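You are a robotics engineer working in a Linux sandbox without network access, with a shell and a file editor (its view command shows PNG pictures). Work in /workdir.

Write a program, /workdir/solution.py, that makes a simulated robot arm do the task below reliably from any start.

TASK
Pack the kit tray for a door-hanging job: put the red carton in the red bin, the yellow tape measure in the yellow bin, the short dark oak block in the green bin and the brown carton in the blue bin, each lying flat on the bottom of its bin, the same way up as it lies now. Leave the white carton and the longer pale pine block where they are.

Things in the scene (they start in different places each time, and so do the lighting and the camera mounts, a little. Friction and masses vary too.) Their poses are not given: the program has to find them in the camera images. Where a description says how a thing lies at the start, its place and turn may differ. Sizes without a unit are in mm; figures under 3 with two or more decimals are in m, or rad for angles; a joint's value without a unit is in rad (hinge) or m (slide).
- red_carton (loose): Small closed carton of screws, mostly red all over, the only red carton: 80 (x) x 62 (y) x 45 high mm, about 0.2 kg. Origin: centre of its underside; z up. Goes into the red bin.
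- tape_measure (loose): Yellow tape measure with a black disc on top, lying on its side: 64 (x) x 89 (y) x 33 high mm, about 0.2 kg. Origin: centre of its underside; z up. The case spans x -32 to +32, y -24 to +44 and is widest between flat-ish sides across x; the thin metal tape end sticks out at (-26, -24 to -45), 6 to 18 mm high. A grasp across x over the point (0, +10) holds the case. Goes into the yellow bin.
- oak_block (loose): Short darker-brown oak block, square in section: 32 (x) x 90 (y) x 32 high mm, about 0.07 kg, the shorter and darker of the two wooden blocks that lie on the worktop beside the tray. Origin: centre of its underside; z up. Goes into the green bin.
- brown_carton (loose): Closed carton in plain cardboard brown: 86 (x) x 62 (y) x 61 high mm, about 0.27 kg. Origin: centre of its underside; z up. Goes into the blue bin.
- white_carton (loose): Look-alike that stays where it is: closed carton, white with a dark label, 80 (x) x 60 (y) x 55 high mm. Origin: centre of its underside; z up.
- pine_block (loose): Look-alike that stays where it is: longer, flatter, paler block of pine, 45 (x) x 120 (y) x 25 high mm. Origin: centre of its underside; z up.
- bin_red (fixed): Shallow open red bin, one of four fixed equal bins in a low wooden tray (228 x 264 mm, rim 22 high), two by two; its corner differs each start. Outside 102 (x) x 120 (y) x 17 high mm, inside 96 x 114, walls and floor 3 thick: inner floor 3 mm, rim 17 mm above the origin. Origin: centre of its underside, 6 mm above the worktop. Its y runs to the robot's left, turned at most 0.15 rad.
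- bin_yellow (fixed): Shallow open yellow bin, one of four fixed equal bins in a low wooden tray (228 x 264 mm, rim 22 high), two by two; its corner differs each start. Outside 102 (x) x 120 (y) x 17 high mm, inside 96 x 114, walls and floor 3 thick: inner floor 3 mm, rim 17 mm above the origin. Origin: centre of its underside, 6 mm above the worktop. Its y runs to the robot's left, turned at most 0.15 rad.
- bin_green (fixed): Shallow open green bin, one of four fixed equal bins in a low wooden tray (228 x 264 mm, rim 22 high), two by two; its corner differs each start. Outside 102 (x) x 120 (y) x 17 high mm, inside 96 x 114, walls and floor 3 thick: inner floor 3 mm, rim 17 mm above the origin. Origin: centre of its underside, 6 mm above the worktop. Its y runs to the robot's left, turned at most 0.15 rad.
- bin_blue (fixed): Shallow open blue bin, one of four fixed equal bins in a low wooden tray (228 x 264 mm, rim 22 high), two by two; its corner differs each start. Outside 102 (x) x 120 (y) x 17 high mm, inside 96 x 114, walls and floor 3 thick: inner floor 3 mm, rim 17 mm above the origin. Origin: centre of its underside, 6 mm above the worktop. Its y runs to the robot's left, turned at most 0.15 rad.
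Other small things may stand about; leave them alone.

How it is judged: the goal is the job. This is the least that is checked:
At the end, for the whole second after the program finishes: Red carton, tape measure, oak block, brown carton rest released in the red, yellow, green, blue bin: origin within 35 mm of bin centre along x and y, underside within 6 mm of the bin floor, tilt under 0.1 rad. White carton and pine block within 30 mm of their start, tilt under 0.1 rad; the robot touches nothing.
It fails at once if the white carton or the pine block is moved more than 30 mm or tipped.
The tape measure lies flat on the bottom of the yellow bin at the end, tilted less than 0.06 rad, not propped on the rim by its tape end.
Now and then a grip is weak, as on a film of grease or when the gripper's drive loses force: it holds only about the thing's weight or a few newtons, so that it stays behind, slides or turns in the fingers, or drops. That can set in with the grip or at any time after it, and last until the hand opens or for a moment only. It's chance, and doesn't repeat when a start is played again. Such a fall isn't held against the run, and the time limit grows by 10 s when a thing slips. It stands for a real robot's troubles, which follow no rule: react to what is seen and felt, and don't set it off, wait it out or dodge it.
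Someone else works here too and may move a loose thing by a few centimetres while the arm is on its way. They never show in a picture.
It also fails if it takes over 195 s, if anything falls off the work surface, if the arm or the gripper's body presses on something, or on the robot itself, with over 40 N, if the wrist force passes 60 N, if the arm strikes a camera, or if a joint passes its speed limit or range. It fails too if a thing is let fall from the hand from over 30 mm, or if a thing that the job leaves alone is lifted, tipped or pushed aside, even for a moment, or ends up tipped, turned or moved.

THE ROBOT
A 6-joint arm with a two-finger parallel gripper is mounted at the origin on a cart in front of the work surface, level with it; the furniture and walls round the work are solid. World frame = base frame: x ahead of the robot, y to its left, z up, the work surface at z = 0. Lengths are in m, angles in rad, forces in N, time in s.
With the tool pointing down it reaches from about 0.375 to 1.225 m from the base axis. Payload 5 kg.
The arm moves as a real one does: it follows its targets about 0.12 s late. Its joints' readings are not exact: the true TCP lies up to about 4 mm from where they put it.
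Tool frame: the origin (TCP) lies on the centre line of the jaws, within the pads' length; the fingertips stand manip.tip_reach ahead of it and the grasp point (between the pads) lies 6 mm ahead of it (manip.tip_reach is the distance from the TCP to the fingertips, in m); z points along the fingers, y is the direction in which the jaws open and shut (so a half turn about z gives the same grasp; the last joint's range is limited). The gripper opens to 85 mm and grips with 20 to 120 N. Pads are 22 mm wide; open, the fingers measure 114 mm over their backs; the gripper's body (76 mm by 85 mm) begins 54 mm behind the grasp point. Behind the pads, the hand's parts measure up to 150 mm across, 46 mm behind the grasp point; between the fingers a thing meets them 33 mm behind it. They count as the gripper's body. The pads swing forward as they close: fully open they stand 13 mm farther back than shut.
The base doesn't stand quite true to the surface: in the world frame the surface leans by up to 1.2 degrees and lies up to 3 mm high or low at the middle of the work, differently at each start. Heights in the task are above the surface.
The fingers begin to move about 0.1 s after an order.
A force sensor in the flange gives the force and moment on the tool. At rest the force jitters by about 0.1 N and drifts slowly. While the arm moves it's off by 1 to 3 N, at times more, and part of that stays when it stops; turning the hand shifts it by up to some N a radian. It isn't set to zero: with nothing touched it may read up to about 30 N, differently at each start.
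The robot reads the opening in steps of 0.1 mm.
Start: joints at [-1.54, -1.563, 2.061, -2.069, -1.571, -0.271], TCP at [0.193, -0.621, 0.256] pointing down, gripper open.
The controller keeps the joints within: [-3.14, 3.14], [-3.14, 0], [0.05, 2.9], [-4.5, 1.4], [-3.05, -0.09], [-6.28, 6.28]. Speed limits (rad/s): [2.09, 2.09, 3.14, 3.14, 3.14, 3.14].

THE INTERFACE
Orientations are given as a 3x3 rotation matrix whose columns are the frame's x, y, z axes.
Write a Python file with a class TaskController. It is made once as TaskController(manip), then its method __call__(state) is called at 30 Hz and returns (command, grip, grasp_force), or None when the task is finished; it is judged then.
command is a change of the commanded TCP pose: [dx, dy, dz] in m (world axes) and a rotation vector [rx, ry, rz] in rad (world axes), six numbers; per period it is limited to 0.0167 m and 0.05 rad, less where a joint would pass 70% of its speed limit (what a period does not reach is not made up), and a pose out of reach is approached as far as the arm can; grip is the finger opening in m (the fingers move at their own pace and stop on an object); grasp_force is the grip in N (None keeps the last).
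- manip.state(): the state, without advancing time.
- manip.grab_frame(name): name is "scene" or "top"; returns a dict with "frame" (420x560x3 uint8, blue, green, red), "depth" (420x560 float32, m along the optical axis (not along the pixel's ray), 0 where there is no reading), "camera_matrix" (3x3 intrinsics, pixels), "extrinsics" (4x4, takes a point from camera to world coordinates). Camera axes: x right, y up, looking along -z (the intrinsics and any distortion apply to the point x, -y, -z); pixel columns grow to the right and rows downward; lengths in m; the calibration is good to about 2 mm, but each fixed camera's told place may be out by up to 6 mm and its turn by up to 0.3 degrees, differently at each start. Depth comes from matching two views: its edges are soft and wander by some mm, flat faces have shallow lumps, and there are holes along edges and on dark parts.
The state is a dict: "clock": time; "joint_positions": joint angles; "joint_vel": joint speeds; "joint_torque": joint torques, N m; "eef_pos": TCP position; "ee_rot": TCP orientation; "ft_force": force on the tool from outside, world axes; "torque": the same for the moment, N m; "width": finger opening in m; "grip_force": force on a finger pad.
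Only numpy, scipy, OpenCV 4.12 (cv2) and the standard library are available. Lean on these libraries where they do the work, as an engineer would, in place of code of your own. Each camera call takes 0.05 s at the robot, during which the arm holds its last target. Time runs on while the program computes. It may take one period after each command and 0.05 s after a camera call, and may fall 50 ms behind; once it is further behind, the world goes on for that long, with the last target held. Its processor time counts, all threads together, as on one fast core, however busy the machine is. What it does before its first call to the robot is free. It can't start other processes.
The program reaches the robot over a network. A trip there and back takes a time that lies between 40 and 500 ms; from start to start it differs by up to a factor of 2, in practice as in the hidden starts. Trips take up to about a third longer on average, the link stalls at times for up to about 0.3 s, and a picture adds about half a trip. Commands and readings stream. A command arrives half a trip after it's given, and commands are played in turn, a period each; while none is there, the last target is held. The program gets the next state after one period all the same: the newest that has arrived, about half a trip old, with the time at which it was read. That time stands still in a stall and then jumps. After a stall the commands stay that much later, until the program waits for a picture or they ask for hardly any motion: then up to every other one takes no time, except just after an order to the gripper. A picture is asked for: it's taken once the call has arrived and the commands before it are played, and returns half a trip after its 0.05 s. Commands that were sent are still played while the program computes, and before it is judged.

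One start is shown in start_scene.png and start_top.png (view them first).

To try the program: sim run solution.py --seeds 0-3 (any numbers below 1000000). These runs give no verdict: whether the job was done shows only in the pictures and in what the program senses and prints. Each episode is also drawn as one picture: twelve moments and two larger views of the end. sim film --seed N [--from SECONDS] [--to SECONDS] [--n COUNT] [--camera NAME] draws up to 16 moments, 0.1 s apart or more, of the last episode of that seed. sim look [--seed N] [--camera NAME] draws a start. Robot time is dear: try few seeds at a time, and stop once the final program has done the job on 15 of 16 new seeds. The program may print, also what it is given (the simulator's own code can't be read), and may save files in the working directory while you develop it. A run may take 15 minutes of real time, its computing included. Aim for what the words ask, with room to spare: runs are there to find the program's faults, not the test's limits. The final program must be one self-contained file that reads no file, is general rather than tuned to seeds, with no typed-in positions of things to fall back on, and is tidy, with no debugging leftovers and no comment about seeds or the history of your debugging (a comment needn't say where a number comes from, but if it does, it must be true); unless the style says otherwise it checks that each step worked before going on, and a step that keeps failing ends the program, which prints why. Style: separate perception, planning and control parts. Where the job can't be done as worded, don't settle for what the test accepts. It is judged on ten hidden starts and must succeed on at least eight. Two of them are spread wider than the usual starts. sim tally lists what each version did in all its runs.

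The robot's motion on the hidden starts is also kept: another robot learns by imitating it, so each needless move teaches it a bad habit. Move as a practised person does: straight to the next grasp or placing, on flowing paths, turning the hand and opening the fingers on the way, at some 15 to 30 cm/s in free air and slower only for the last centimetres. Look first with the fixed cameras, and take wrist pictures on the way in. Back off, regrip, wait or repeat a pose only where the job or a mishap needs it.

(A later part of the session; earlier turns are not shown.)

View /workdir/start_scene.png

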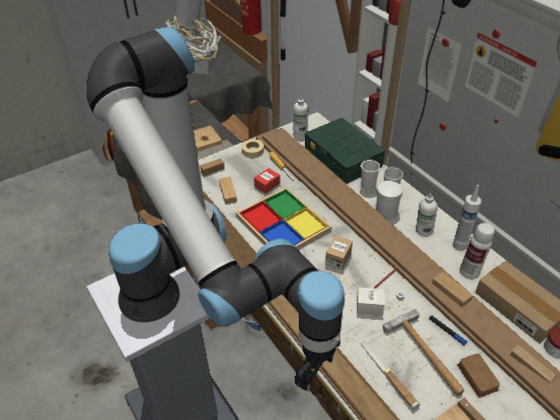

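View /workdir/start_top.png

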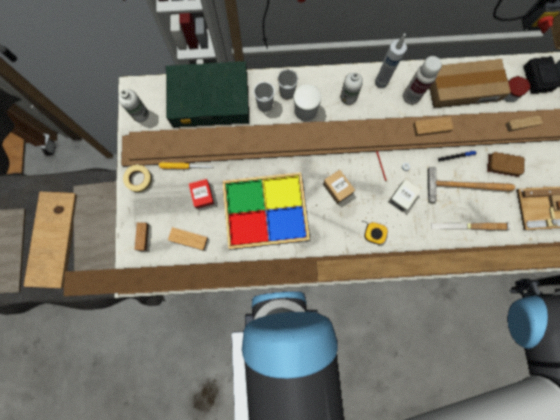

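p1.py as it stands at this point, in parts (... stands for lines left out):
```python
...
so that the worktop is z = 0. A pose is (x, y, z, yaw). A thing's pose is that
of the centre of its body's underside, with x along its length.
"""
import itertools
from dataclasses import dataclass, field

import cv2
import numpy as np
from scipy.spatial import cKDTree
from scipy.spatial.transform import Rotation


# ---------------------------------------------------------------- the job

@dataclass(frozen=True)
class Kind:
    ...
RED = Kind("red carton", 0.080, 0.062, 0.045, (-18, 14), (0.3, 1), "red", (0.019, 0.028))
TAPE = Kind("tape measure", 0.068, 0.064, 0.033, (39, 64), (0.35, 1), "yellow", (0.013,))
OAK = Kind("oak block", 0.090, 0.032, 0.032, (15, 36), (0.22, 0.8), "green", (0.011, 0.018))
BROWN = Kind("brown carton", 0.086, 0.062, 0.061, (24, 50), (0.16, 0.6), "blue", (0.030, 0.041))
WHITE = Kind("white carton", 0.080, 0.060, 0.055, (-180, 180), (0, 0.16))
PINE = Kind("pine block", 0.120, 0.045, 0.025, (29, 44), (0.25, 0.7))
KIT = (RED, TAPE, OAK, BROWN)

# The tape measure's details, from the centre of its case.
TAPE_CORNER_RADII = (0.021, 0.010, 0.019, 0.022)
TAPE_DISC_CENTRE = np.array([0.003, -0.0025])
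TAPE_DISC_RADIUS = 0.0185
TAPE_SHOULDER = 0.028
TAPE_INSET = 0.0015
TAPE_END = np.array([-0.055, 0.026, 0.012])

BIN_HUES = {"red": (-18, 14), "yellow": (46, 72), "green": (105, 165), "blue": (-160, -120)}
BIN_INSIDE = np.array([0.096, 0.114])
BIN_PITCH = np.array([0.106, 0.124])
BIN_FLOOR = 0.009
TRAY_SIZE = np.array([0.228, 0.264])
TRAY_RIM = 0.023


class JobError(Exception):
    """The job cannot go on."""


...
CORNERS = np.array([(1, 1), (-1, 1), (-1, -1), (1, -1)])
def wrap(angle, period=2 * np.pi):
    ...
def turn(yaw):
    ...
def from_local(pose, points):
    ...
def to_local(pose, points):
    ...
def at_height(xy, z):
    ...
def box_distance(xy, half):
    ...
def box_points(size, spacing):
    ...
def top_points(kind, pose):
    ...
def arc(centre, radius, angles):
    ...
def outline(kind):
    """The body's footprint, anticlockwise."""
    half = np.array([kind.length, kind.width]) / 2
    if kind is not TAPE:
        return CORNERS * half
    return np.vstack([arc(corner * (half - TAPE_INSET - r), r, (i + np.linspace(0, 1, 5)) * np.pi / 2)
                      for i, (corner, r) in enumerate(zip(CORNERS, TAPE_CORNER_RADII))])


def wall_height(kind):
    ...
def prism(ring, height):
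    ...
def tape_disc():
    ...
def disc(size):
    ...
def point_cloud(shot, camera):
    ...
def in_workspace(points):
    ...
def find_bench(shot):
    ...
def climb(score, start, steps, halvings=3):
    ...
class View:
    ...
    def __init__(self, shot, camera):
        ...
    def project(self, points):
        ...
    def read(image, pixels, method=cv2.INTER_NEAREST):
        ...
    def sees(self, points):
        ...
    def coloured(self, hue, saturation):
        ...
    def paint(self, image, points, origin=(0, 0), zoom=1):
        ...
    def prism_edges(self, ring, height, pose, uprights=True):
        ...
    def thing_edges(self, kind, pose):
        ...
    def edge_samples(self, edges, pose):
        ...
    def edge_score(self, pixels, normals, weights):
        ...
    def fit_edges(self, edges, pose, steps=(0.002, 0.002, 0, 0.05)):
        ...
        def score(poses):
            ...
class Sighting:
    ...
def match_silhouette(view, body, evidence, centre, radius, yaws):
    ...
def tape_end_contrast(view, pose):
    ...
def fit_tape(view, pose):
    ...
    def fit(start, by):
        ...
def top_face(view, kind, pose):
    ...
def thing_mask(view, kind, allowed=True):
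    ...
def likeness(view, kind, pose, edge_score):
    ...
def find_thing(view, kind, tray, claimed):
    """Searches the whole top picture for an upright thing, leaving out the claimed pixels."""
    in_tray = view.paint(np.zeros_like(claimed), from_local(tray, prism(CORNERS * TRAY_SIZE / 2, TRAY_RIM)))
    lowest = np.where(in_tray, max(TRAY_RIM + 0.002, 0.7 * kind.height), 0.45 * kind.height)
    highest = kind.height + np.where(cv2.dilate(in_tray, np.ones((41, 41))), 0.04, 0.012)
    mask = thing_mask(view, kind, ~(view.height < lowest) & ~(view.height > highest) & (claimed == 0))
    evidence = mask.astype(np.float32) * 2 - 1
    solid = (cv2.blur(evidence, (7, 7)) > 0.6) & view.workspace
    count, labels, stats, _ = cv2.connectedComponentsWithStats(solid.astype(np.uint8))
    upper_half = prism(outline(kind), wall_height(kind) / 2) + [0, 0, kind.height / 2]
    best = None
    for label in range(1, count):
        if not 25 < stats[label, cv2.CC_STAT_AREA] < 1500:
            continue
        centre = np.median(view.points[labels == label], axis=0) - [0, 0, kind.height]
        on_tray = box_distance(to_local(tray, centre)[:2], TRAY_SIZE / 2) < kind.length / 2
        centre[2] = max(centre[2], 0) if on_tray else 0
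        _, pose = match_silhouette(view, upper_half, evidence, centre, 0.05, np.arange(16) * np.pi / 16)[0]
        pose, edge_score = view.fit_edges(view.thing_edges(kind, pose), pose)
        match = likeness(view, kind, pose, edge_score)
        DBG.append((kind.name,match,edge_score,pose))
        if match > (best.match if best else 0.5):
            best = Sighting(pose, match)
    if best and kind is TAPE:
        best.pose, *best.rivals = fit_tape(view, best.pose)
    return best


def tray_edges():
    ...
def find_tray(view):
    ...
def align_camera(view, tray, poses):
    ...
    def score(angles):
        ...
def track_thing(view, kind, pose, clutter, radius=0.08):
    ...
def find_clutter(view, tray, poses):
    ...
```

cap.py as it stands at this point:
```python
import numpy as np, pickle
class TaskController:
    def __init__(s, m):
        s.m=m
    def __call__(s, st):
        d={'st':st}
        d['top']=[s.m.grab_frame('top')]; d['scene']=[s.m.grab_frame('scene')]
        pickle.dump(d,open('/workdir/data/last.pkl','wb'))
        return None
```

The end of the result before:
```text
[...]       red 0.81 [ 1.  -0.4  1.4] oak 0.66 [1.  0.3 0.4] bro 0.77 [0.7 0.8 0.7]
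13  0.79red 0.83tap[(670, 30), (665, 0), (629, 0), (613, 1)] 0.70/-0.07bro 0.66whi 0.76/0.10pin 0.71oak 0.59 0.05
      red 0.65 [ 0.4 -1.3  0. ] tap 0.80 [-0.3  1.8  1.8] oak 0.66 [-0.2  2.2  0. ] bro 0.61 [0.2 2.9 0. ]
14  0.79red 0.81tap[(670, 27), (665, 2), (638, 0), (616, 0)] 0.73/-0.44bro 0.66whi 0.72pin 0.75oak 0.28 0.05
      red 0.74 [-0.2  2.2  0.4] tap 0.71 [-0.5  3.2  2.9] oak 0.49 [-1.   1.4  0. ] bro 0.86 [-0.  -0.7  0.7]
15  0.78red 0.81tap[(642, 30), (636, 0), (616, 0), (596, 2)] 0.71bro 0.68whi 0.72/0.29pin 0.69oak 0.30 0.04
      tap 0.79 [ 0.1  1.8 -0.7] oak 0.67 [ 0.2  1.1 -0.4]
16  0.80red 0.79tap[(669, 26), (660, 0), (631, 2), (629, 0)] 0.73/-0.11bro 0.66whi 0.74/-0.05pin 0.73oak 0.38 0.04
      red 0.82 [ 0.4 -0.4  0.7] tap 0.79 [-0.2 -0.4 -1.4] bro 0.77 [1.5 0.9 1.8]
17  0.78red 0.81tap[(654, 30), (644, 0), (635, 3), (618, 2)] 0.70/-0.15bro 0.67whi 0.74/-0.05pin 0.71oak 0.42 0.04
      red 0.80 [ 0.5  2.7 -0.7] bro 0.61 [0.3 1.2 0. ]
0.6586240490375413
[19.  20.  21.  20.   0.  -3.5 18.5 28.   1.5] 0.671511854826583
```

```bash
cd /workdir; python3 - <<'E'
s=open('p1.py').read()
s=s.replace("DBG=[]\n","").replace("        DBG.append((kind.name,match,edge_score,pose))\n","")
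s=s.replace("TAPE_CORNER_RADII = (0.021, 0.010, 0.019, 0.022)","TAPE_CORNER_RADIUS = 0.020").replace("[0.003, -0.0025]","[0, -0.0035]")
s=s.replace('''    return np.vstack([arc(corner * (half - TAPE_INSET - r), r, (i + np.linspace(0, 1, 5)) * np.pi / 2)
                      for i, (corner, r) in enumerate(zip(CORNERS, TAPE_CORNER_RADII))])''','''    centres = CORNERS * (half - TAPE_INSET - TAPE_CORNER_RADIUS)
    return np.vstack([arc(centre, TAPE_CORNER_RADIUS, (i + np.linspace(0, 1, 5)) * np.pi / 2)
                      for i, centre in enumerate(centres)])''')
s=s.replace("TRAY_RIM = 0.023","TRAY_RIM = 0.022")
s+='''

def find_wrist_cap(view, expected):
    """Where the top camera sees the light blue cap on the wrist, less where it should be."""
    mask = view.coloured((-175, -135), (0.2, 0.75)) & ~(view.height < 0.045) if False else view.coloured((-170, -142), (0.22, 0.68))
    near = view.paint(np.zeros(mask.shape, np.uint8), expected + at_height(arc(0, 0.062, np.arange(16) * np.pi / 8), 0))
    mask = cv2.morphologyEx(near & mask, cv2.MORPH_OPEN, disc(9))
    crown = view.height[(cv2.erode(mask, disc(13)) > 0) & np.isfinite(view.height)]
    if len(crown) < 200:
        return None
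    height = np.median(crown) - CAP_CROWN
    v, u = np.argwhere(mask).mean(axis=0)
    ray = view.camera[:3, :3] @ (np.linalg.solve(view.k, [u, v, 1]) * [1, -1, -1])
    offset = view.camera[:3, 3] + ray * (height - view.camera[2, 3]) / ray[2] - expected
    return offset if np.linalg.norm(offset) < 0.025 else None


class Perception:
    """Takes the pictures and keeps what is known about the bench."""

    def __init__(self, manip):
        self.manip = manip
        shot = manip.grab_frame("top")
        self.bench = find_bench(shot)
        top = View(shot, self.bench @ shot["extrinsics"])
        self.tray, self.bins = find_tray(top)
        self.poses, self.tape_rivals = {}, []
        missing = self.find_things(top, (RED, TAPE, BROWN, WHITE, PINE, OAK))
        for kind in set(missing) & set(KIT):
            raise JobError(f"the {kind.name} is not in sight")
        self.clutter = find_clutter(top, self.tray, self.poses)
        shot = manip.grab_frame("scene")
        scene = View(shot, self.bench @ shot["extrinsics"])
        self.cameras = {"top": top.camera, "scene": align_camera(scene, self.tray, self.poses)}

    def look(self, name):
        return View(self.manip.grab_frame(name), self.cameras[name])

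    def find_things(self, top, kinds):
        """Finds the things afresh in a top picture; returns those that are not in sight."""
        claimed, missing = np.zeros(top.height.shape, np.uint8), []
        for kind in [k for k in self.poses if k not in kinds] + list(kinds):
            if kind in kinds:
                seen = find_thing(top, kind, self.tray, claimed)
                if seen is None:
                    missing.append(kind)
                    continue
                self.poses[kind] = seen.pose
                if kind is TAPE:
                    self.tape_rivals = [wrap(rival[3] - seen.pose[3]) for rival in seen.rivals]
            top.paint(claimed, from_local(self.poses[kind], prism(outline(kind), kind.height)))
        return missing

    def track(self, scene, kind):
        """Updates the pose of a thing that may have been moved; False if it is not clearly seen."""
        pose, around = self.poses[kind], self.obstacles(kind)
        seen = track_thing(scene, kind, pose, around[np.linalg.norm(around - pose[:3], axis=1) < 0.22])
        if seen.match < 0.3:
            return False
        change = seen.pose - pose
        if np.linalg.norm(change[:2]) > 0.007 or abs(change[3]) > (0.25 if kind is TAPE else 0.12):
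            self.poses[kind] = seen.pose
        return True

    def obstacles(self, but=None):
        return np.vstack([self.clutter] + [top_points(k, pose) for k, pose in self.poses.items() if k is not but])


# ---------------------------------------------------------------- planning
# A hand pose is that of the point between the shut fingertips; the jaws move along its y.

MAX_OPENING = 0.085
FINGER = np.array([0.022, 0.0145])    # a finger's width and thickness
RELEASE_GAP = 0.003                   # the arm is too stiff, and the link too slow, to feel for the floor
SPEED = 0.28
ACCELERATION = 0.8
TURN_RADIUS = 0.2                     # path length that one radian of turning counts as
PERIOD = 1 / 30


@dataclass
class Grasp:
    hand: np.ndarray
    opening: float
    clearance: float


def tip_retraction(opening):
    """How far the fingertips stand back from where they are when shut."""
    return 0.013 * (opening / MAX_OPENING) ** 2.8


def finger_clearance(hand, opening, obstacles):
    """Sideways room between the open fingers, which flare above the pads, and the obstacles."""
    points = to_local(hand, obstacles)
    points = points[points[:, 2] > -0.003]
    flare = 0.6 * np.maximum(points[:, 2:] - tip_retraction(opening) - 0.033, 0)
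    half = np.array([FINGER[0] / 2, opening / 2 + FINGER[1]]) + flare
    return box_distance(points[:, :2], half).min(initial=1.0)


def plan_grasp(kind, pose, obstacles):
    """A grasp across the thing's width, as central, deep and wide open as its neighbours allow."""
    obstacles = obstacles[np.linalg.norm(obstacles[:, :2] - pose[:2], axis=1) < 0.11]
    widest = min((MAX_OPENING - kind.width) / 2, 0.016)
    options = []
    for tip, shift, margin in itertools.product(kind.tip_heights, (0,) if kind is TAPE else (0, -0.008, 0.008, -0.016, 0.016),
                                                np.linspace(widest, 0.004, 6)):
        hand = np.append(from_local(pose, np.array([shift, 0, tip - tip_retraction(kind.width)])), pose[3])
        opening = kind.width + 2 * margin
        clearance = finger_clearance(hand, opening, obstacles)
        merit = (min(clearance - 0.002, margin, 0.008) + 0.05 * margin
                 - 0.12 * abs(shift) - 0.15 * (tip - kind.tip_heights[0]))
        options.append((merit, Grasp(hand, opening, clearance)))
    return max(options, key=lambda option: option[0])[1]


def nearest_half_turn(goal, hand, neutral_yaw):
    """The goal, or the goal turned half round, whichever is the shorter turn within the wrist's range."""
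    yaw = hand[3] + wrap(goal[3] - hand[3], np.pi)
    twist = yaw - np.arctan2(goal[1], goal[0]) - neutral_yaw
    if abs(twist) > 5.5:
        yaw -= np.sign(twist) * np.pi
    return np.append(goal[:3], yaw)


def plan_placing(kind, pose, hand, floor, neutral_yaw):
    """Poses of the hand and the held thing that centre the thing, lengthwise, in its bin."""
    twist = hand[3] - pose[3]
    yaw = nearest_half_turn(floor + [0, 0, 0, np.pi / 2 + twist], hand, neutral_yaw)[3]
    placed = np.append(floor[:3], yaw - twist)
    if kind is TAPE:
        placed[:3] = from_local(placed, np.array([-(TAPE_END[0] + TAPE.length / 2) / 2, 0, 0]))
    return np.append(from_local(placed, to_local(pose, hand[:3])) + [0, 0, RELEASE_GAP], yaw), placed


def lies_in_bin(kind, pose, floor):
    extent = at_height(outline(kind), 0)
    if kind is TAPE:
        extent = np.vstack([extent, TAPE_END])
    overhang = box_distance(to_local(floor, from_local(pose, extent))[:, :2], BIN_INSIDE / 2).max()
    offset = np.abs(to_local(floor, pose[:3]))
    return overhang < 0.001 and offset[:2].max() < 0.025 and offset[2] < 0.007


def plan_path(start, goal, obstacles, reach, hang=0.0, lift=0.0, descent=0.0):
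    """The lowest arch from one hand pose to another that clears the obstacles.

    `reach` is half the length and width of the hand with its load, which hangs `hang` below the
    fingertips. The path runs straight up for at least `lift` and straight down for `descent`.
    """
    distance = np.linalg.norm(goal[:2] - start[:2])
    t = np.linspace(0, 1, 61)
    share = t * t * (3 - 2 * t)
    path = start + np.outer(share, goal - start)
    radius = np.linalg.norm(path[:, :2], axis=1)
    bow = max(min(radius[0], radius[-1], 0.5) - radius.min(), 0)
    path[:, :2] *= (1 + 4 * share * (1 - share) * bow / radius)[:, None]

    margins = np.minimum(0.002 + 0.6 * distance * np.minimum(share, 1 - share), 0.022)
    tree, needed = cKDTree(obstacles[:, :2], balanced_tree=False), []
    for pose, margin in zip(path, margins):
        near = obstacles[tree.query_ball_point(pose[:2], np.hypot(*reach) + margin)]
        under = box_distance(to_local(pose, near)[:, :2], reach) < margin
        needed.append(near[under, 2].max(initial=-0.01) + hang + margin + 0.006)

    bend = min(0.012 + 0.2 * distance, 0.04)
    bulge = 3 * t * (1 - t) * bend * (t + (1 - t) * (lift > 0))
    options = []
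    for first in start[2] + lift + np.arange(0, 0.15, 0.005):
        shortfall = (needed - bulge - first * (1 - share))[1:] / share[1:]
        options.append((first, max(shortfall.max(), goal[2] + descent)))
    first, last = min(options, key=sum)
    path[:, 2] = first + share * (last - first) + bulge
    return np.vstack([np.linspace(start, path[0], 20), path, np.linspace(path[-1], goal, 30)])


def time_path(path, gentle_end):
    """One pose per period along the path, from rest to rest."""
    scale = np.array([1, 1, 1, TURN_RADIUS])
    path = path[np.append(True, np.linalg.norm(np.diff(path, axis=0) * scale, axis=1) > 1e-7)]
    if len(path) < 3:
        return path
    steps = np.diff(path, axis=0) * scale
    lengths = np.linalg.norm(steps, axis=1)
    curvature = 2 * np.linalg.norm(np.diff(steps / lengths[:, None], axis=0), axis=1) / (lengths[1:] + lengths[:-1])
    speed = np.pad(np.clip(np.sqrt(2 * ACCELERATION / (curvature + 1e-9)), 0.06, SPEED), 1)
    if gentle_end:
        speed[:-1] = np.minimum(speed[:-1], 0.03 + 3.5 * np.cumsum(lengths[::-1])[::-1])
    for i in range(len(lengths)):
        speed[i + 1] = min(speed[i + 1], np.sqrt(speed[i] ** 2 + 2 * ACCELERATION * lengths[i]))
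    for i in reversed(range(len(lengths))):
        speed[i] = min(speed[i], np.sqrt(speed[i + 1] ** 2 + 2 * ACCELERATION * lengths[i]))
    times = np.append(0, np.cumsum(2 * lengths / (speed[1:] + speed[:-1])))
    along = np.append(0, np.cumsum(lengths))
    ticks = np.linspace(0, times[-1], int(np.ceil(times[-1] / PERIOD)) + 1)[1:]
    reached = CubicHermiteSpline(times, along, speed)(ticks)
    return np.column_stack([np.interp(reached, along, column) for column in path.T])


def plan_lookout(hand, spot):
    """A hand pose, swung round to the right, from which the arm hides nothing near the spot."""
    bearing = np.arctan2(spot[1], spot[0]) - 0.62
    return np.array([0.58 * np.cos(bearing), 0.58 * np.sin(bearing), 0.14, hand[3]])


# ---------------------------------------------------------------- control

GRIP_FORCE = 20.0       # ample for these weights, and a thing that meets an obstacle slides in the pads
BUMP_FORCE = 10.0
HOVER = 0.035           # fingertips above a thing for the last look at it
ATTEMPTS = 5


class Arm:
    """Streams hand poses and finger openings. Its generators yield one command per period."""

    def __init__(self, manip, bench):
        self.manip, self.bench = manip, bench.copy()
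        state = manip.state()
        tool = bench[:3, :3] @ state["ee_rot"]
        self.hand = np.append(self.measured(), np.arctan2(tool[1, 0], tool[0, 0]))
        self.lean = Rotation.from_matrix(turn(self.hand[3]) @ np.diag([1, -1, -1]) @ tool.T).as_rotvec()
        self.neutral_yaw = self.hand[3] - np.arctan2(self.hand[1], self.hand[0]) + state["joint_positions"][5]
        self.opening = MAX_OPENING

    @property
    def state(self):
        return self.manip.state()

    def measured(self):
        """Where the readings put the shut fingertips."""
        return self.bench[:3, :3] @ self.state["eef_pos"] + self.bench[:3, 3] - [0, 0, self.manip.tip_reach]

    def wrist_cap(self):
        return self.measured() + [0, 0, self.manip.tip_reach + CAP_ABOVE_TCP]

    def recalibrate(self, offset):
        self.bench[:3, 3] += offset
        self.hand[:3] += offset

    def command(self, hand):
        """The command that leads to this hand pose; the first ones also square the tool to the bench."""
        change, self.hand = hand - self.hand, hand.copy()
        levelling = np.clip(self.lean, -0.001, 0.001)
        self.lean -= levelling
        motion = np.array([change[:3], levelling + [0, 0, change[3]]]) @ self.bench[:3, :3]
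        return motion.ravel(), self.opening, GRIP_FORCE

    def hold(self, seconds, until=lambda: False):
        for _ in range(round(seconds / PERIOD)):
            if until():
                return True
            yield self.command(self.hand)
        return until()

    def follow(self, path, gentle_end=False, trouble=lambda: False):
        """Runs along the path. Brakes and returns False as soon as there is trouble."""
        poses = time_path(path, gentle_end)
        for i, pose in enumerate(poses):
            yield self.command(pose)
            if trouble():
                for tick in i + np.cumsum([0.7, 0.4, 0.15]):
                    yield self.command(np.array([np.interp(tick, range(len(poses)), c) for c in poses.T]))
                return False
        return True

    def bump_detector(self):
        """A test for something pushing up against the hand from now on."""
        rest = self.state["ft_force"][2]
        return lambda: self.state["ft_force"][2] - rest > BUMP_FORCE

    def back_off(self):
        """Takes the load off at once after a bump."""
        clear = np.append(self.measured() + [0, 0, 0.003], self.hand[3])
        for pose in np.linspace(self.hand, clear, int(np.linalg.norm(clear - self.hand) / 0.008) + 2)[1:]:
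            yield self.command(pose)

    def close(self):
        """Shuts the fingers and returns the width at which they stop."""
        readings, was_open = {}, self.opening

        def stopped():
            state = self.state
            readings[state["clock"]] = state["width"]
            last = list(readings.values())[-3:]
            return (len(last) == 3 and np.ptp(last) < 0.0004 and last[-1] < was_open - 0.002
                    and (state["grip_force"] > GRIP_FORCE / 2 or last[-1] < 0.005))

        self.opening = 0.0
        yield from self.hold(2.0, stopped)
        return self.state["width"]

    def open(self, opening):
        self.opening = min(opening, MAX_OPENING)
        if not (yield from self.hold(3.0, lambda: self.state["width"] > self.opening - 0.004)):
            raise JobError("the fingers do not open")


class TaskController:
    def __init__(self, manip):
        cv2.setNumThreads(1)
        self.manip = manip
        self.eyes = self.arm = None
        self.calibrated = False
        self.job = self.pack_tray()

    def __call__(self, state):
        try:
            return next(self.job, None)
        except JobError as error:
            print(f"Stopped: {error}.")
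            return None

    def pack_tray(self):
        self.eyes = Perception(self.manip)
        self.arm = Arm(self.manip, self.eyes.bench)
        attempts, todo = dict.fromkeys(KIT, 0), list(KIT)
        while todo:
            kind = min(todo, key=self.effort)
            attempts[kind] += 1
            if attempts[kind] > ATTEMPTS:
                raise JobError(f"the {kind.name} is not in its bin after {ATTEMPTS} attempts")
            mishap = yield from self.pack(kind)
            if mishap:
                print(f"{kind.name}: {mishap}")
                yield from self.find_again(kind)
                if not self.packed(kind):
                    continue
            todo.remove(kind)
            if not todo:
                todo = yield from self.inspect_tray()
        print("The tray is packed.")

    def packed(self, kind):
        return lies_in_bin(kind, self.eyes.poses[kind], self.eyes.bins[kind.bin])

    def grasp_for(self, kind):
        grasp = plan_grasp(kind, self.eyes.poses[kind], self.eyes.obstacles(kind))
        grasp.hand = nearest_half_turn(grasp.hand, self.arm.hand, self.arm.neutral_yaw)
        return grasp

    def effort(self, kind):
        """Near and low things go first; hemmed-in ones wait for their neighbours to go."""
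        grasp = self.grasp_for(kind)
        return (np.linalg.norm(grasp.hand[:2] - self.arm.hand[:2]) + 3 * kind.height
                + 100 * max(0.007 - grasp.clearance, 0))

    def move_empty(self, goal, descent=0.0, **how):
        reach = (0.02, self.arm.opening / 2 + FINGER[1])
        lift = 0.02 if self.arm.hand[2] < 0.06 else 0.0
        path = plan_path(self.arm.hand, goal, self.eyes.obstacles(), reach, lift=lift, descent=descent)
        return (yield from self.arm.follow(path, **how))

    def pack(self, kind):
        """Takes one thing to its bin. Like its steps, returns what went wrong, or None."""
        return (yield from self.approach(kind)) or (yield from self.pick(kind)) or (yield from self.place(kind))

    def approach(self, kind):
        """Goes to just above the thing and looks whether it is still there."""
        arm, eyes, grasp = self.arm, self.eyes, self.grasp_for(kind)
        hover = grasp.hand.copy()
        hover[2] = eyes.poses[kind][2] + kind.height + HOVER
        yield from self.travel(hover, grasp.opening)
        scene = eyes.look("scene")
        if not self.calibrated:
            offset = find_wrist_cap(eyes.look("top"), arm.wrist_cap())
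            if offset is not None:
                arm.recalibrate(offset)
                self.calibrated = True
        return None if eyes.track(scene, kind) else "not where it was"

    def travel(self, goal, opening):
        """Moves the empty hand, setting the fingers once they are clear."""
        arm, start = self.arm, self.arm.hand
        reach = (0.02, max(opening, arm.opening) / 2 + FINGER[1])
        path = plan_path(start, goal, self.eyes.obstacles(), reach, lift=0.01 if start[2] < 0.06 else 0.0)
        for command in arm.follow(path):
            if np.linalg.norm(arm.hand[:2] - start[:2]) > 0.2 * np.linalg.norm(goal[:2] - start[:2]):
                arm.opening = opening
            yield command

    def pick(self, kind):
        arm, eyes, grasp = self.arm, self.eyes, self.grasp_for(kind)
        pose = eyes.poses[kind]
        arm.opening = grasp.opening
        path = plan_path(arm.hand, grasp.hand, eyes.obstacles(kind), (FINGER[0] / 2, grasp.opening / 2 + FINGER[1]),
                         descent=pose[2] + kind.height + 0.008 - grasp.hand[2])
        bumped = arm.bump_detector()
        if not (yield from arm.follow(path, True, bumped)):
            yield from arm.back_off()
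            return "the fingers met something on the way down"
        width = yield from arm.close()
        if not -0.004 < width - kind.width < 0.009:
            yield from arm.open(grasp.opening)
            return f"the fingers stopped at {width * 1000:.0f} mm"
        return None

    def place(self, kind):
        arm, eyes = self.arm, self.eyes
        pose, width = eyes.poses[kind], arm.state["width"]
        goal, placed = plan_placing(kind, pose, arm.hand, eyes.bins[kind.bin], arm.neutral_yaw)
        grip = to_local(pose, arm.hand[:3])
        reach = (abs(grip[0]) + (-TAPE_END[0] if kind is TAPE else kind.length / 2), width / 2 + FINGER[1])
        path = plan_path(arm.hand, goal, eyes.obstacles(kind), reach, hang=grip[2], lift=0.012, descent=0.02)
        bumped = arm.bump_detector()

        def dropped():
            return arm.state["width"] < kind.width - 0.008

        yield from arm.follow(path, True, lambda: dropped() or bumped())
        if dropped():
            return "it slipped out of the fingers"
        if bumped():
            yield from arm.back_off()
        yield from arm.hold(0.07)
        yield from arm.open(width + 0.012)
        eyes.poses[kind] = placed
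        return None

    def find_again(self, kind):
        yield from self.travel(plan_lookout(self.arm.hand, self.arm.hand), MAX_OPENING)
        if self.eyes.find_things(self.eyes.look("top"), [kind]):
            raise JobError(f"the {kind.name} is not in sight")

    def inspect_tray(self):
        """Withdraws the arm and returns the things that do not lie properly in their bins."""
        yield from self.travel(plan_lookout(self.arm.hand, self.eyes.tray), self.arm.opening)
        for kind in self.eyes.find_things(self.eyes.look("top"), KIT):
            raise JobError(f"the {kind.name} is not in sight")
        return [kind for kind in KIT if not self.packed(kind)]
'''
a=s.index("    def move_empty");b=s.index("    def pack(self")
s=s[:a]+s[b:]
s=s.replace("view.coloured((-175, -135), (0.2, 0.75)) & ~(view.height < 0.045) if False else ","")
s=s.replace("from scipy.spatial import","from scipy.interpolate import CubicHermiteSpline\nfrom scipy.spatial import")
s=s.replace("TRAY_RIM = 0.022\n","TRAY_RIM = 0.022\n\n# The cap on top of the wrist is coaxial with the tool and serves as a calibration mark.\nCAP_ABOVE_TCP = 0.302\nCAP_CROWN = 0.016\n")
open('solution.py','w').write(s)
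E
cat > tail.py <<'E'

import pickle as _pk
np.set_printoptions(precision=1,suppress=True,linewidth=170)
_L=dict(log=[],pics=[]);_M=[]
def _save(): _pk.dump(_L,open('/workdir/data/run_%d.pkl'%int(_L['pics'][0][1]['extrinsics'][0,3]*1e8),'wb'))
def _p(*a): print('%.1f'%_M[0].state()['clock'],*a)
class _Man:
    def __init__(s,m): s.m=m;s.tip_reach=m.tip_reach;s.state=m.state;s.f=None
    def grab_frame(s,n):
        f=s.m.grab_frame(n)
        if s.f is None:
            nm='run_%d.pkl'%int(f['extrinsics'][0,3]*1e8);print('FILE',nm);s.f=open('/workdir/data/'+nm,'wb',buffering=0)
        s.f.write(_pk.dumps(('pic',n,f,s.m.state())));return f
_TC=TaskController
class TaskController(_TC):
    def __init__(s,m): _M.append(m);super().__init__(_Man(m))
    def __call__(s,st):
        r=super().__call__(st)
        if s.arm: s.manip.f.write(_pk.dumps(('st',st,s.arm.hand.copy(),s.arm.opening)))
        return r
    def place(s,k):
        st=s.arm.state;_p('grip',k.name,round(st['width']*1e3,1),round(st['grip_force'],1));return (yield from super().place(k))
    def pick(s,k):
        g=s.grasp_for(k)
        if g.clearance<.012:_p('tight',g.clearance,g.opening)
        return (yield from super().pick(k))
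    def packed(s,k):
        f=s.eyes.bins[k.bin];p=s.eyes.poses[k];r=super().packed(k)
        _p('packed',k.name,r,to_local(f,p[:3])*1e3,round(np.degrees(wrap(p[3]-f[3]))));return r
_tt=track_thing
def track_thing(v,k,p,*a,**kw):
    r=_tt(v,k,p,*a,**kw);_p('track',k.name,'%.2f'%r.match,(r.pose-p)*[1e3,1e3,1e3,57.3]);return r
_fc=find_wrist_cap
def find_wrist_cap(v,e):
    r=_fc(v,e);_p('cap',r if r is None else r*1e3);return r
E
cat > dev.sh <<'E'
cat solution.py tail.py $2 > dev.py
sim run dev.py --seeds $1 | tee out.txt | grep -v FILE
awk '/^seed [0-9]+:/{s=$2;sub(":","",s)} /FILE/{system("mv data/"$2" data/r"s".pkl")}' out.txt
E
time sh dev.sh 0-1
```

```text
seed 0: ran (36.49 s, 0.76 s of it while the program computed)
  peaks (forces smoothed over 0.04 s; joint_speed as a share of its limit): {'wrist_N': 7.33, 'joint_speed': 0.41}
  printed:
    4.3 cap [1.7 2.  2.3]
    4.4 track oak block 0.68 [ 0.9 -2.9  0.  -1.1]
    5.9 grip oak block 31.6 20.3
    10.8 track brown carton 0.78 [-1.  -2.3  0.  -0.7]
    12.4 grip brown carton 62.0 21.5
    18.0 track tape measure 0.85 [-0.3  2.8  0.  -2.1]
    19.4 grip tape measure 62.6 20.8
    26.6 track red carton 0.83 [-0.5  5.7  0.  -1.8]
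    28.2 grip red carton 61.6 22.3
    35.0 packed red carton True [ 3.8 -1.2  0.2] 91
    35.0 packed tape measure True [ 1.2 10.3 -2.2] 84
    35.0 packed oak block True [-1.7 -2.2 -1.3] 90
    35.0 packed brown carton True [-0.6 -1.6 -1.6] 90
    The tray is packed.
seed 1: stopped at 31.40 s: the force at the wrist passed 60 N (31.4 s, 0.36 s of it while the program computed)
  peaks (forces smoothed over 0.04 s; joint_speed as a share of its limit): {'wrist_N': 61.06, 'joint_speed': 0.26}
  printed:
    4.6 cap [-4.5  7.2 -3.4]
    4.6 track tape measure 0.89 [0.5 0.3 0.  0.7]
    6.2 grip tape measure 62.4 20.9
    11.4 track oak block 0.68 [ 1.2 -1.8  0.  -0.7]
    12.9 grip oak block 31.6 20.3
    18.3 track red carton 0.81 [1.3 3.2 0.  1.8]
    19.8 grip red carton 61.5 22.5
    26.0 track brown carton 0.64 [-0.1  3.4  0.  -0.4]
    27.6 grip brown carton 61.9 22.7
seed 0 drawn, picture: /workdir/pics/film_26_0.png
seed 1 drawn, picture: /workdir/pics/film_26_1.png
2 run

real	0m40.338s
user	0m0.044s
sys	0m0.021s
```

View /workdir/pics/film_26_1.png

```bash
cd /workdir; cat > lg.py <<'E'
import pickle,sys,numpy as np
np.set_printoptions(precision=1,suppress=True,linewidth=170)
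def load(s):
    f=open(f'data/r{s}.pkl','rb');L=[]
    while 1:
        try:L.append(pickle.load(f))
        except Exception: return L
if __name__=='__main__':
    s,a,b,n=sys.argv[1:]
    for e in [e for e in load(s) if e[0]=='st' and float(a)<e[1]['clock']<float(b)][::int(n)]:
        st=e[1];print('%.2f'%st['clock'],st['eef_pos']*1e3,e[2]*[1e3,1e3,1e3,57.3],st['ft_force'],st['torque']*100,'%.1f %.1f %.1f'%(e[3]*1e3,st['width']*1e3,st['grip_force']))
E
python3 lg.py 1 26 30.3 4;python3 lg.py 1 30.3 32 1
```

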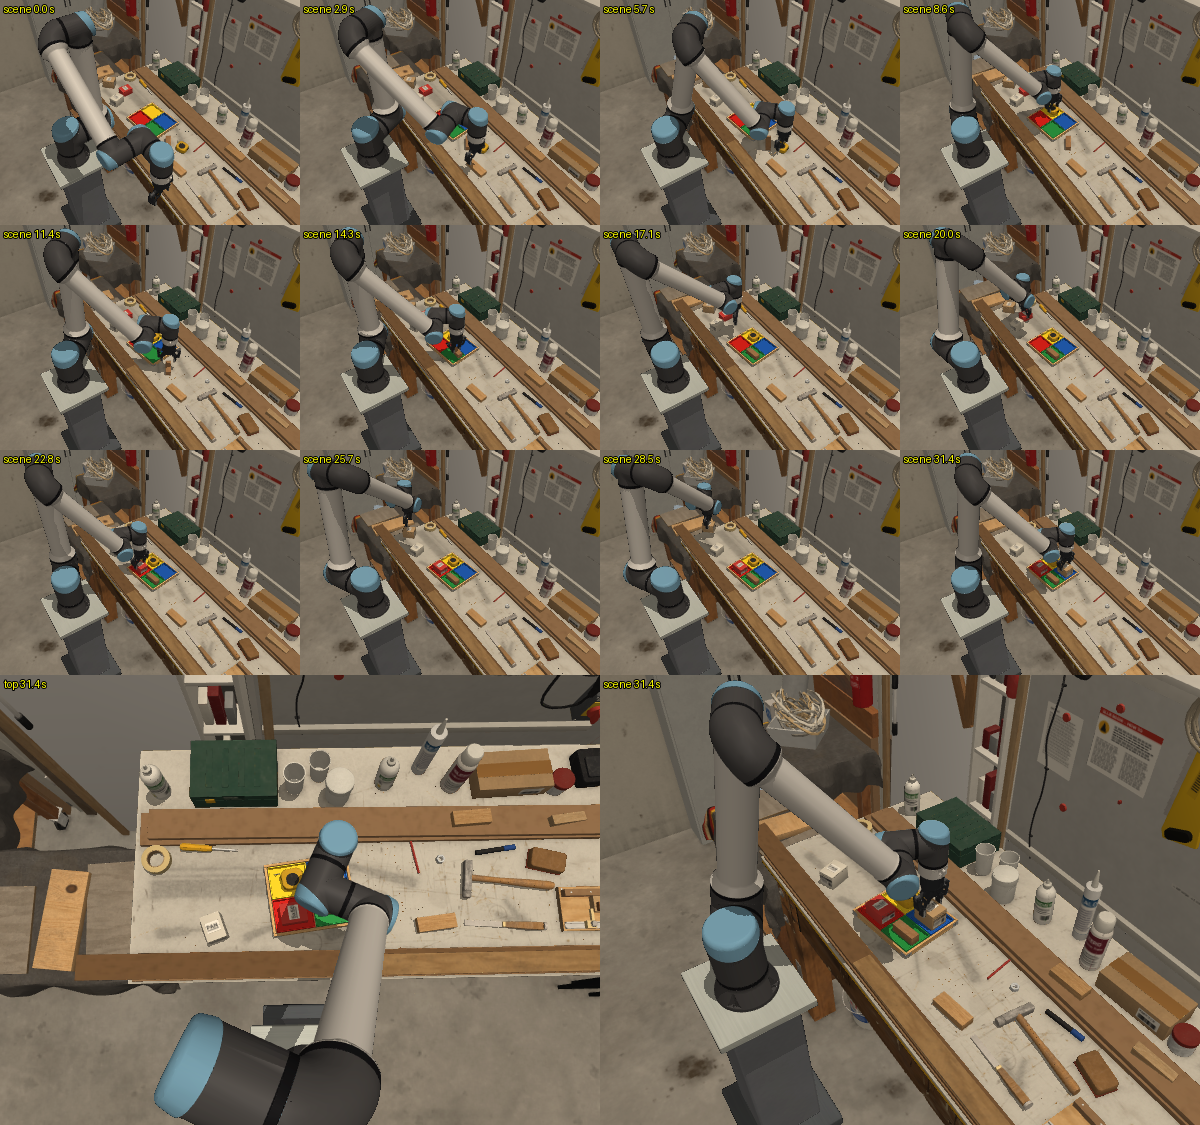

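```text
26.07 [491.8 462.3 126.8] [485.2 469.8  94.3 -45. ] [  3.7 -11.6  -5.7] [ 3.  -3.1 -3.7] 85.0 85.0 0.0
26.22 [491.8 462.3 126.8] [485.2 469.8  80.5 -45. ] [  3.5 -11.6  -5.8] [ 3.1 -1.8 -3.9] 85.0 85.0 0.0
26.35 [491.8 462.3 126.8] [485.2 469.8  57.9 -45. ] [  3.6 -11.6  -5.7] [ 3.8 -1.6 -4.5] 85.0 85.0 0.0
26.48 [491.8 462.3 126.6] [485.2 469.8  42.5 -45. ] [  3.5 -11.2  -5.5] [ 2.7 -0.9 -3.4] 85.0 85.0 0.0
26.61 [491.8 462.4 122.9] [485.2 469.8  32.7 -45. ] [  3.4 -11.1  -5.1] [ 3.  -2.5 -3.5] 85.0 85.0 0.0
26.74 [491.8 462.6 108.8] [485.2 469.8  26.6 -45. ] [  2.9 -11.6  -4.4] [ 3.2 -2.6 -4.3] 85.0 85.0 0.0
26.87 [491.2 462.4  89.2] [485.2 469.8  24.6 -45. ] [  3.1 -11.3  -6.1] [ 4.4 -2.3 -4. ] 0.0 85.0 0.0
27.02 [490.7 462.4  72.2] [485.2 469.8  24.6 -45. ] [  3.7 -11.1  -5.5] [ 3.7 -3.4 -4.2] 0.0 85.0 0.0
27.14 [490.6 462.4  63.4] [485.2 469.8  24.6 -45. ] [  3.4 -11.6  -6.2] [ 3.1 -3.6 -3.7] 0.0 85.0 0.0
27.27 [490.5 462.4  57.6] [485.2 469.8  24.6 -45. ] [  3.8 -11.   -6.1] [ 4.  -2.  -3.8] 0.0 85.0 0.0
27.41 [490.5 462.4  55.6] [485.2 469.8  24.6 -45. ] [  3.3 -11.   -5.8] [ 3.8 -2.8 -4.7] 0.0 80.5 0.0
27.55 [490.6 462.5  55.6] [485.2 469.8  24.6 -45. ] [ -2.1 -15.3   8.1] [-103.2  156.8   -3.6] 0.0 62.0 18.4
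27.68 [490.7 462.6  55.6] [485.2 469.8  28.6 -45. ] [  3.2 -11.3  -2.6] [-0.9  5.7 -3.8] 0.0 61.9 22.7
27.78 [490.7 462.6  55.6] [485.2 469.8  46.4 -45. ] [  3.1 -11.   -2.6] [-0.   5.4 -4.2] 0.0 61.9 22.7
27.94 [490.7 462.6  55.6] [485.2 469.8  72.9 -45. ] [  3.3 -11.   -2.5] [-0.1  6.  -4.9] 0.0 61.9 22.7
28.07 [490.5 462.5  55.8] [486.1 465.5  87.6 -45.3] [  3.5 -11.3  -9.9] [ 2.6 -2.1 -4. ] 0.0 61.9 22.6
28.21 [490.2 462.1  62.6] [490.8 443.1  95.9 -46.8] [  3.3 -10.8 -10.7] [ 3.6 -3.3 -5. ] 0.0 61.9 22.7
28.34 [490.6 462.1  82.7] [498.  409.1 102.3 -49.2] [  4.2 -11.5  -9.9] [ 2.7 -0.6 -4. ] 0.0 61.9 22.7
28.47 [491.5 462.2 105. ] [505.5 373.8 106.6 -51.6] [  4.3 -10.8  -7.6] [14.6 -1.1 -4.2] 0.0 61.9 22.7
28.62 [493.9 452.1 120.1] [513.  338.4 109.7 -54. ] [  2.6 -11.   -8.5] [10.3 -3.  -4.6] 0.0 61.9 22.7
28.75 [499.  428.1 127.6] [520.5 302.9 112.1 -56.4] [  2.4 -10.3  -7.7] [20.2 -0.1 -3.9] 0.0 61.9 22.7
28.88 [505.8 396.8 132.9] [528.  267.4 113.8 -58.8] [  3.6 -11.2  -7.6] [ 7.  -3.1 -1.2] 0.0 61.9 22.7
28.99 [512.4 366.  136.5] [535.5 231.9 115.  -61.3] [  3.4 -11.3  -8.5] [ 4.7 -3.7 -1.1] 0.0 61.9 22.7
29.13 [519.6 331.8 139.3] [543.  196.3 115.8 -63.7] [  2.9 -11.6  -8.9] [11.4 -2.4 -1.8] 0.0 61.9 22.7
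29.27 [527.5 295.1 141.6] [550.5 160.8 116.1 -66.1] [  2.1 -11.8  -9.3] [ 3.5 -3.9 -0.8] 0.0 61.9 22.7
29.42 [535.5 257.4 143.2] [558.  125.2 116.  -68.6] [  3.3 -11.   -9. ] [ 3.3 -5.   0.4] 0.0 61.9 22.7
29.55 [543.  221.9 144.1] [565.6  89.7 115.3 -71. ] [  2.9 -11.7  -9.5] [ 1.7 -5.9  0.4] 0.0 61.9 22.7
29.68 [550.  188.7 144.7] [573.1  54.2 114.  -73.4] [  3.4 -11.8  -9.8] [ 3.8 -6.5  0.7] 0.0 61.9 22.7
29.82 [558.  150.9 144.7] [580.6  18.7 112.  -75.8] [  2.3 -12.   -9.6] [ 3.1 -5.9  1.2] 0.0 61.9 22.7
29.95 [565.5 115.4 144.3] [588.1 -16.7 108.7 -78.3] [  3.5 -12.4  -9.8] [ 3.1 -6.2  2.1] 0.0 61.8 28.1
30.07 [572.1  84.3 143.5] [595.3 -50.7 103.3 -80.6] [  2.9 -11.7  -8.6] [ 2.8 -6.8  2.2] 0.0 61.8 28.1
30.22 [580.5  44.4 141.8] [599.9 -72.9  95.6 -82.1] [  2.1 -12.1  -9.2] [ 2.4 -8.7  3.4] 0.0 61.8 28.1
30.34 [587.5  11.2 139.6] [600.8 -76.8  81.  -82.4] [  3.1 -13.3  -9.5] [ 2.  -6.5  4.2] 0.0 61.8 28.1
30.36 [588.4   6.8 139.3] [600.8 -76.8  75.3 -82.4] [  3.2 -12.5  -9.1] [ 1.9 -7.9  4.4] 0.0 61.8 28.1
30.39 [590.3  -2.1 138.4] [600.8 -76.8  70.1 -82.4] [  2.2 -11.6  -9.2] [ 1.5 -8.2  3.8] 0.0 61.8 28.1
30.45 [593.6 -17.6 136.9] [600.8 -76.8  65.5 -82.4] [  2.6 -13.   -8.8] [ 1.5 -7.   4.9] 0.0 61.8 28.1
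30.48 [595.4 -26.4 135.8] [600.8 -76.8  61.4 -82.4] [  2.7 -12.8  -8.5] [-0.4 -7.8  4.6] 0.0 61.8 28.1
30.52 [597.3 -35.1 134.6] [600.8 -76.8  57.7 -82.4] [  1.4 -14.3  -9.2] [-5.7 -9.1  4.8] 0.0 61.8 28.1
30.54 [598.6 -41.5 133.6] [600.8 -76.8  54.4 -82.4] [  1.9 -14.2  -9.6] [-10.5 -10.7   4.4] 0.0 61.8 28.1
30.57 [600.3 -49.6 132.1] [600.8 -76.8  51.5 -82.4] [  3.5 -14.4  -9.1] [-14.3 -13.    6.6] 0.0 61.8 28.1
30.60 [601.5 -55.3 131. ] [600.8 -76.8  49.  -82.4] [  2.9 -14.1  -8.5] [-16.3 -12.3   5.8] 0.0 61.8 28.1
30.63 [602.9 -62.2 129.2] [600.8 -76.8  46.7 -82.4] [  2.6 -14.8  -8.1] [-19.4 -11.3   5.5] 0.0 61.8 28.1
30.68 [604.4 -69.7 126.9] [600.8 -76.8  44.6 -82.4] [  2.2 -14.4  -8.4] [-26.3 -14.7   6. ] 0.0 61.8 28.1
30.71 [605.4 -74.7 124.8] [600.8 -76.8  42.8 -82.4] [  1.1 -15.   -8.1] [-30.8 -14.7   6.4] 0.0 61.8 28.1
30.74 [606.2 -78.4 122.4] [600.8 -76.8  41.2 -82.4] [  1.2 -15.2  -8.5] [-32.4 -14.    6.2] 0.0 61.8 28.1
30.78 [606.8 -81.5 118.8] [600.8 -76.8  39.7 -82.4] [  0.8 -15.1  -7. ] [-24.9 -14.3   6.7] 0.0 61.8 28.1
30.82 [607.  -82.8 115.2] [600.8 -76.8  38.4 -82.4] [  1.7 -15.1  -7.4] [-13.7 -12.7   6.6] 0.0 61.8 28.1
30.84 [607.1 -83.4 112. ] [600.8 -76.8  37.4 -82.4] [  1.6 -14.1  -7.7] [ -9.3 -11.9   7. ] 0.0 61.8 28.1
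30.88 [607.1 -83.9 107.3] [600.8 -76.8  36.8 -82.4] [  1.  -13.6  -8.8] [ -6.3 -10.4   5.9] 0.0 61.8 28.1
30.90 [607.  -84.  103.7] [600.8 -76.8  36.6 -82.4] [  1.7 -13.7  -8.4] [-1.5 -9.5  5.7] 0.0 61.8 28.1
30.95 [606.7 -84.1  96.5] [600.8 -76.8  36.6 -82.4] [  2.1 -13.9 -10. ] [ 1.1 -7.8  6.7] 0.0 61.8 28.1
30.98 [606.6 -84.1  92.1] [600.8 -76.8  36.6 -82.4] [  2.  -14.   -9.9] [ 0.2 -8.4  5.4] 0.0 61.8 28.1
31.01 [606.5 -84.1  89.1] [600.8 -76.8  36.6 -82.4] [  1.6 -13.6 -10.2] [ 2.  -8.   6.1] 73.9 61.8 28.1
31.04 [606.4 -84.1  85.4] [600.8 -76.8  36.6 -82.4] [  1.3 -13.2  -9.7] [ 1.9 -9.2  6.2] 73.9 61.8 28.1
31.08 [606.3 -84.1  81.3] [600.8 -76.8  36.6 -82.4] [  2.3 -13.   -9.8] [ 2.2 -8.8  5.9] 73.9 61.8 28.1
31.12 [606.2 -84.1  78.6] [600.8 -76.8  36.6 -82.4] [  1.9 -13.   -9.8] [ 2.4 -8.8  5.6] 73.9 61.8 28.1
31.15 [606.2 -84.1  76. ] [600.8 -76.8  36.6 -82.4] [  1.4 -12.8  -9.8] [ 2.  -8.3  6.6] 73.9 61.8 28.1
31.17 [606.2 -84.1  74.8] [600.8 -76.8  36.6 -82.4] [  1.6 -13.1  -9.2] [ 1.9 -7.8  5.4] 73.9 61.8 28.1
31.18 [606.2 -84.1  74.2] [600.8 -76.8  36.6 -82.4] [  1.6 -13.   -9.2] [ 1.  -8.4  5.4] 73.9 61.8 28.1
```

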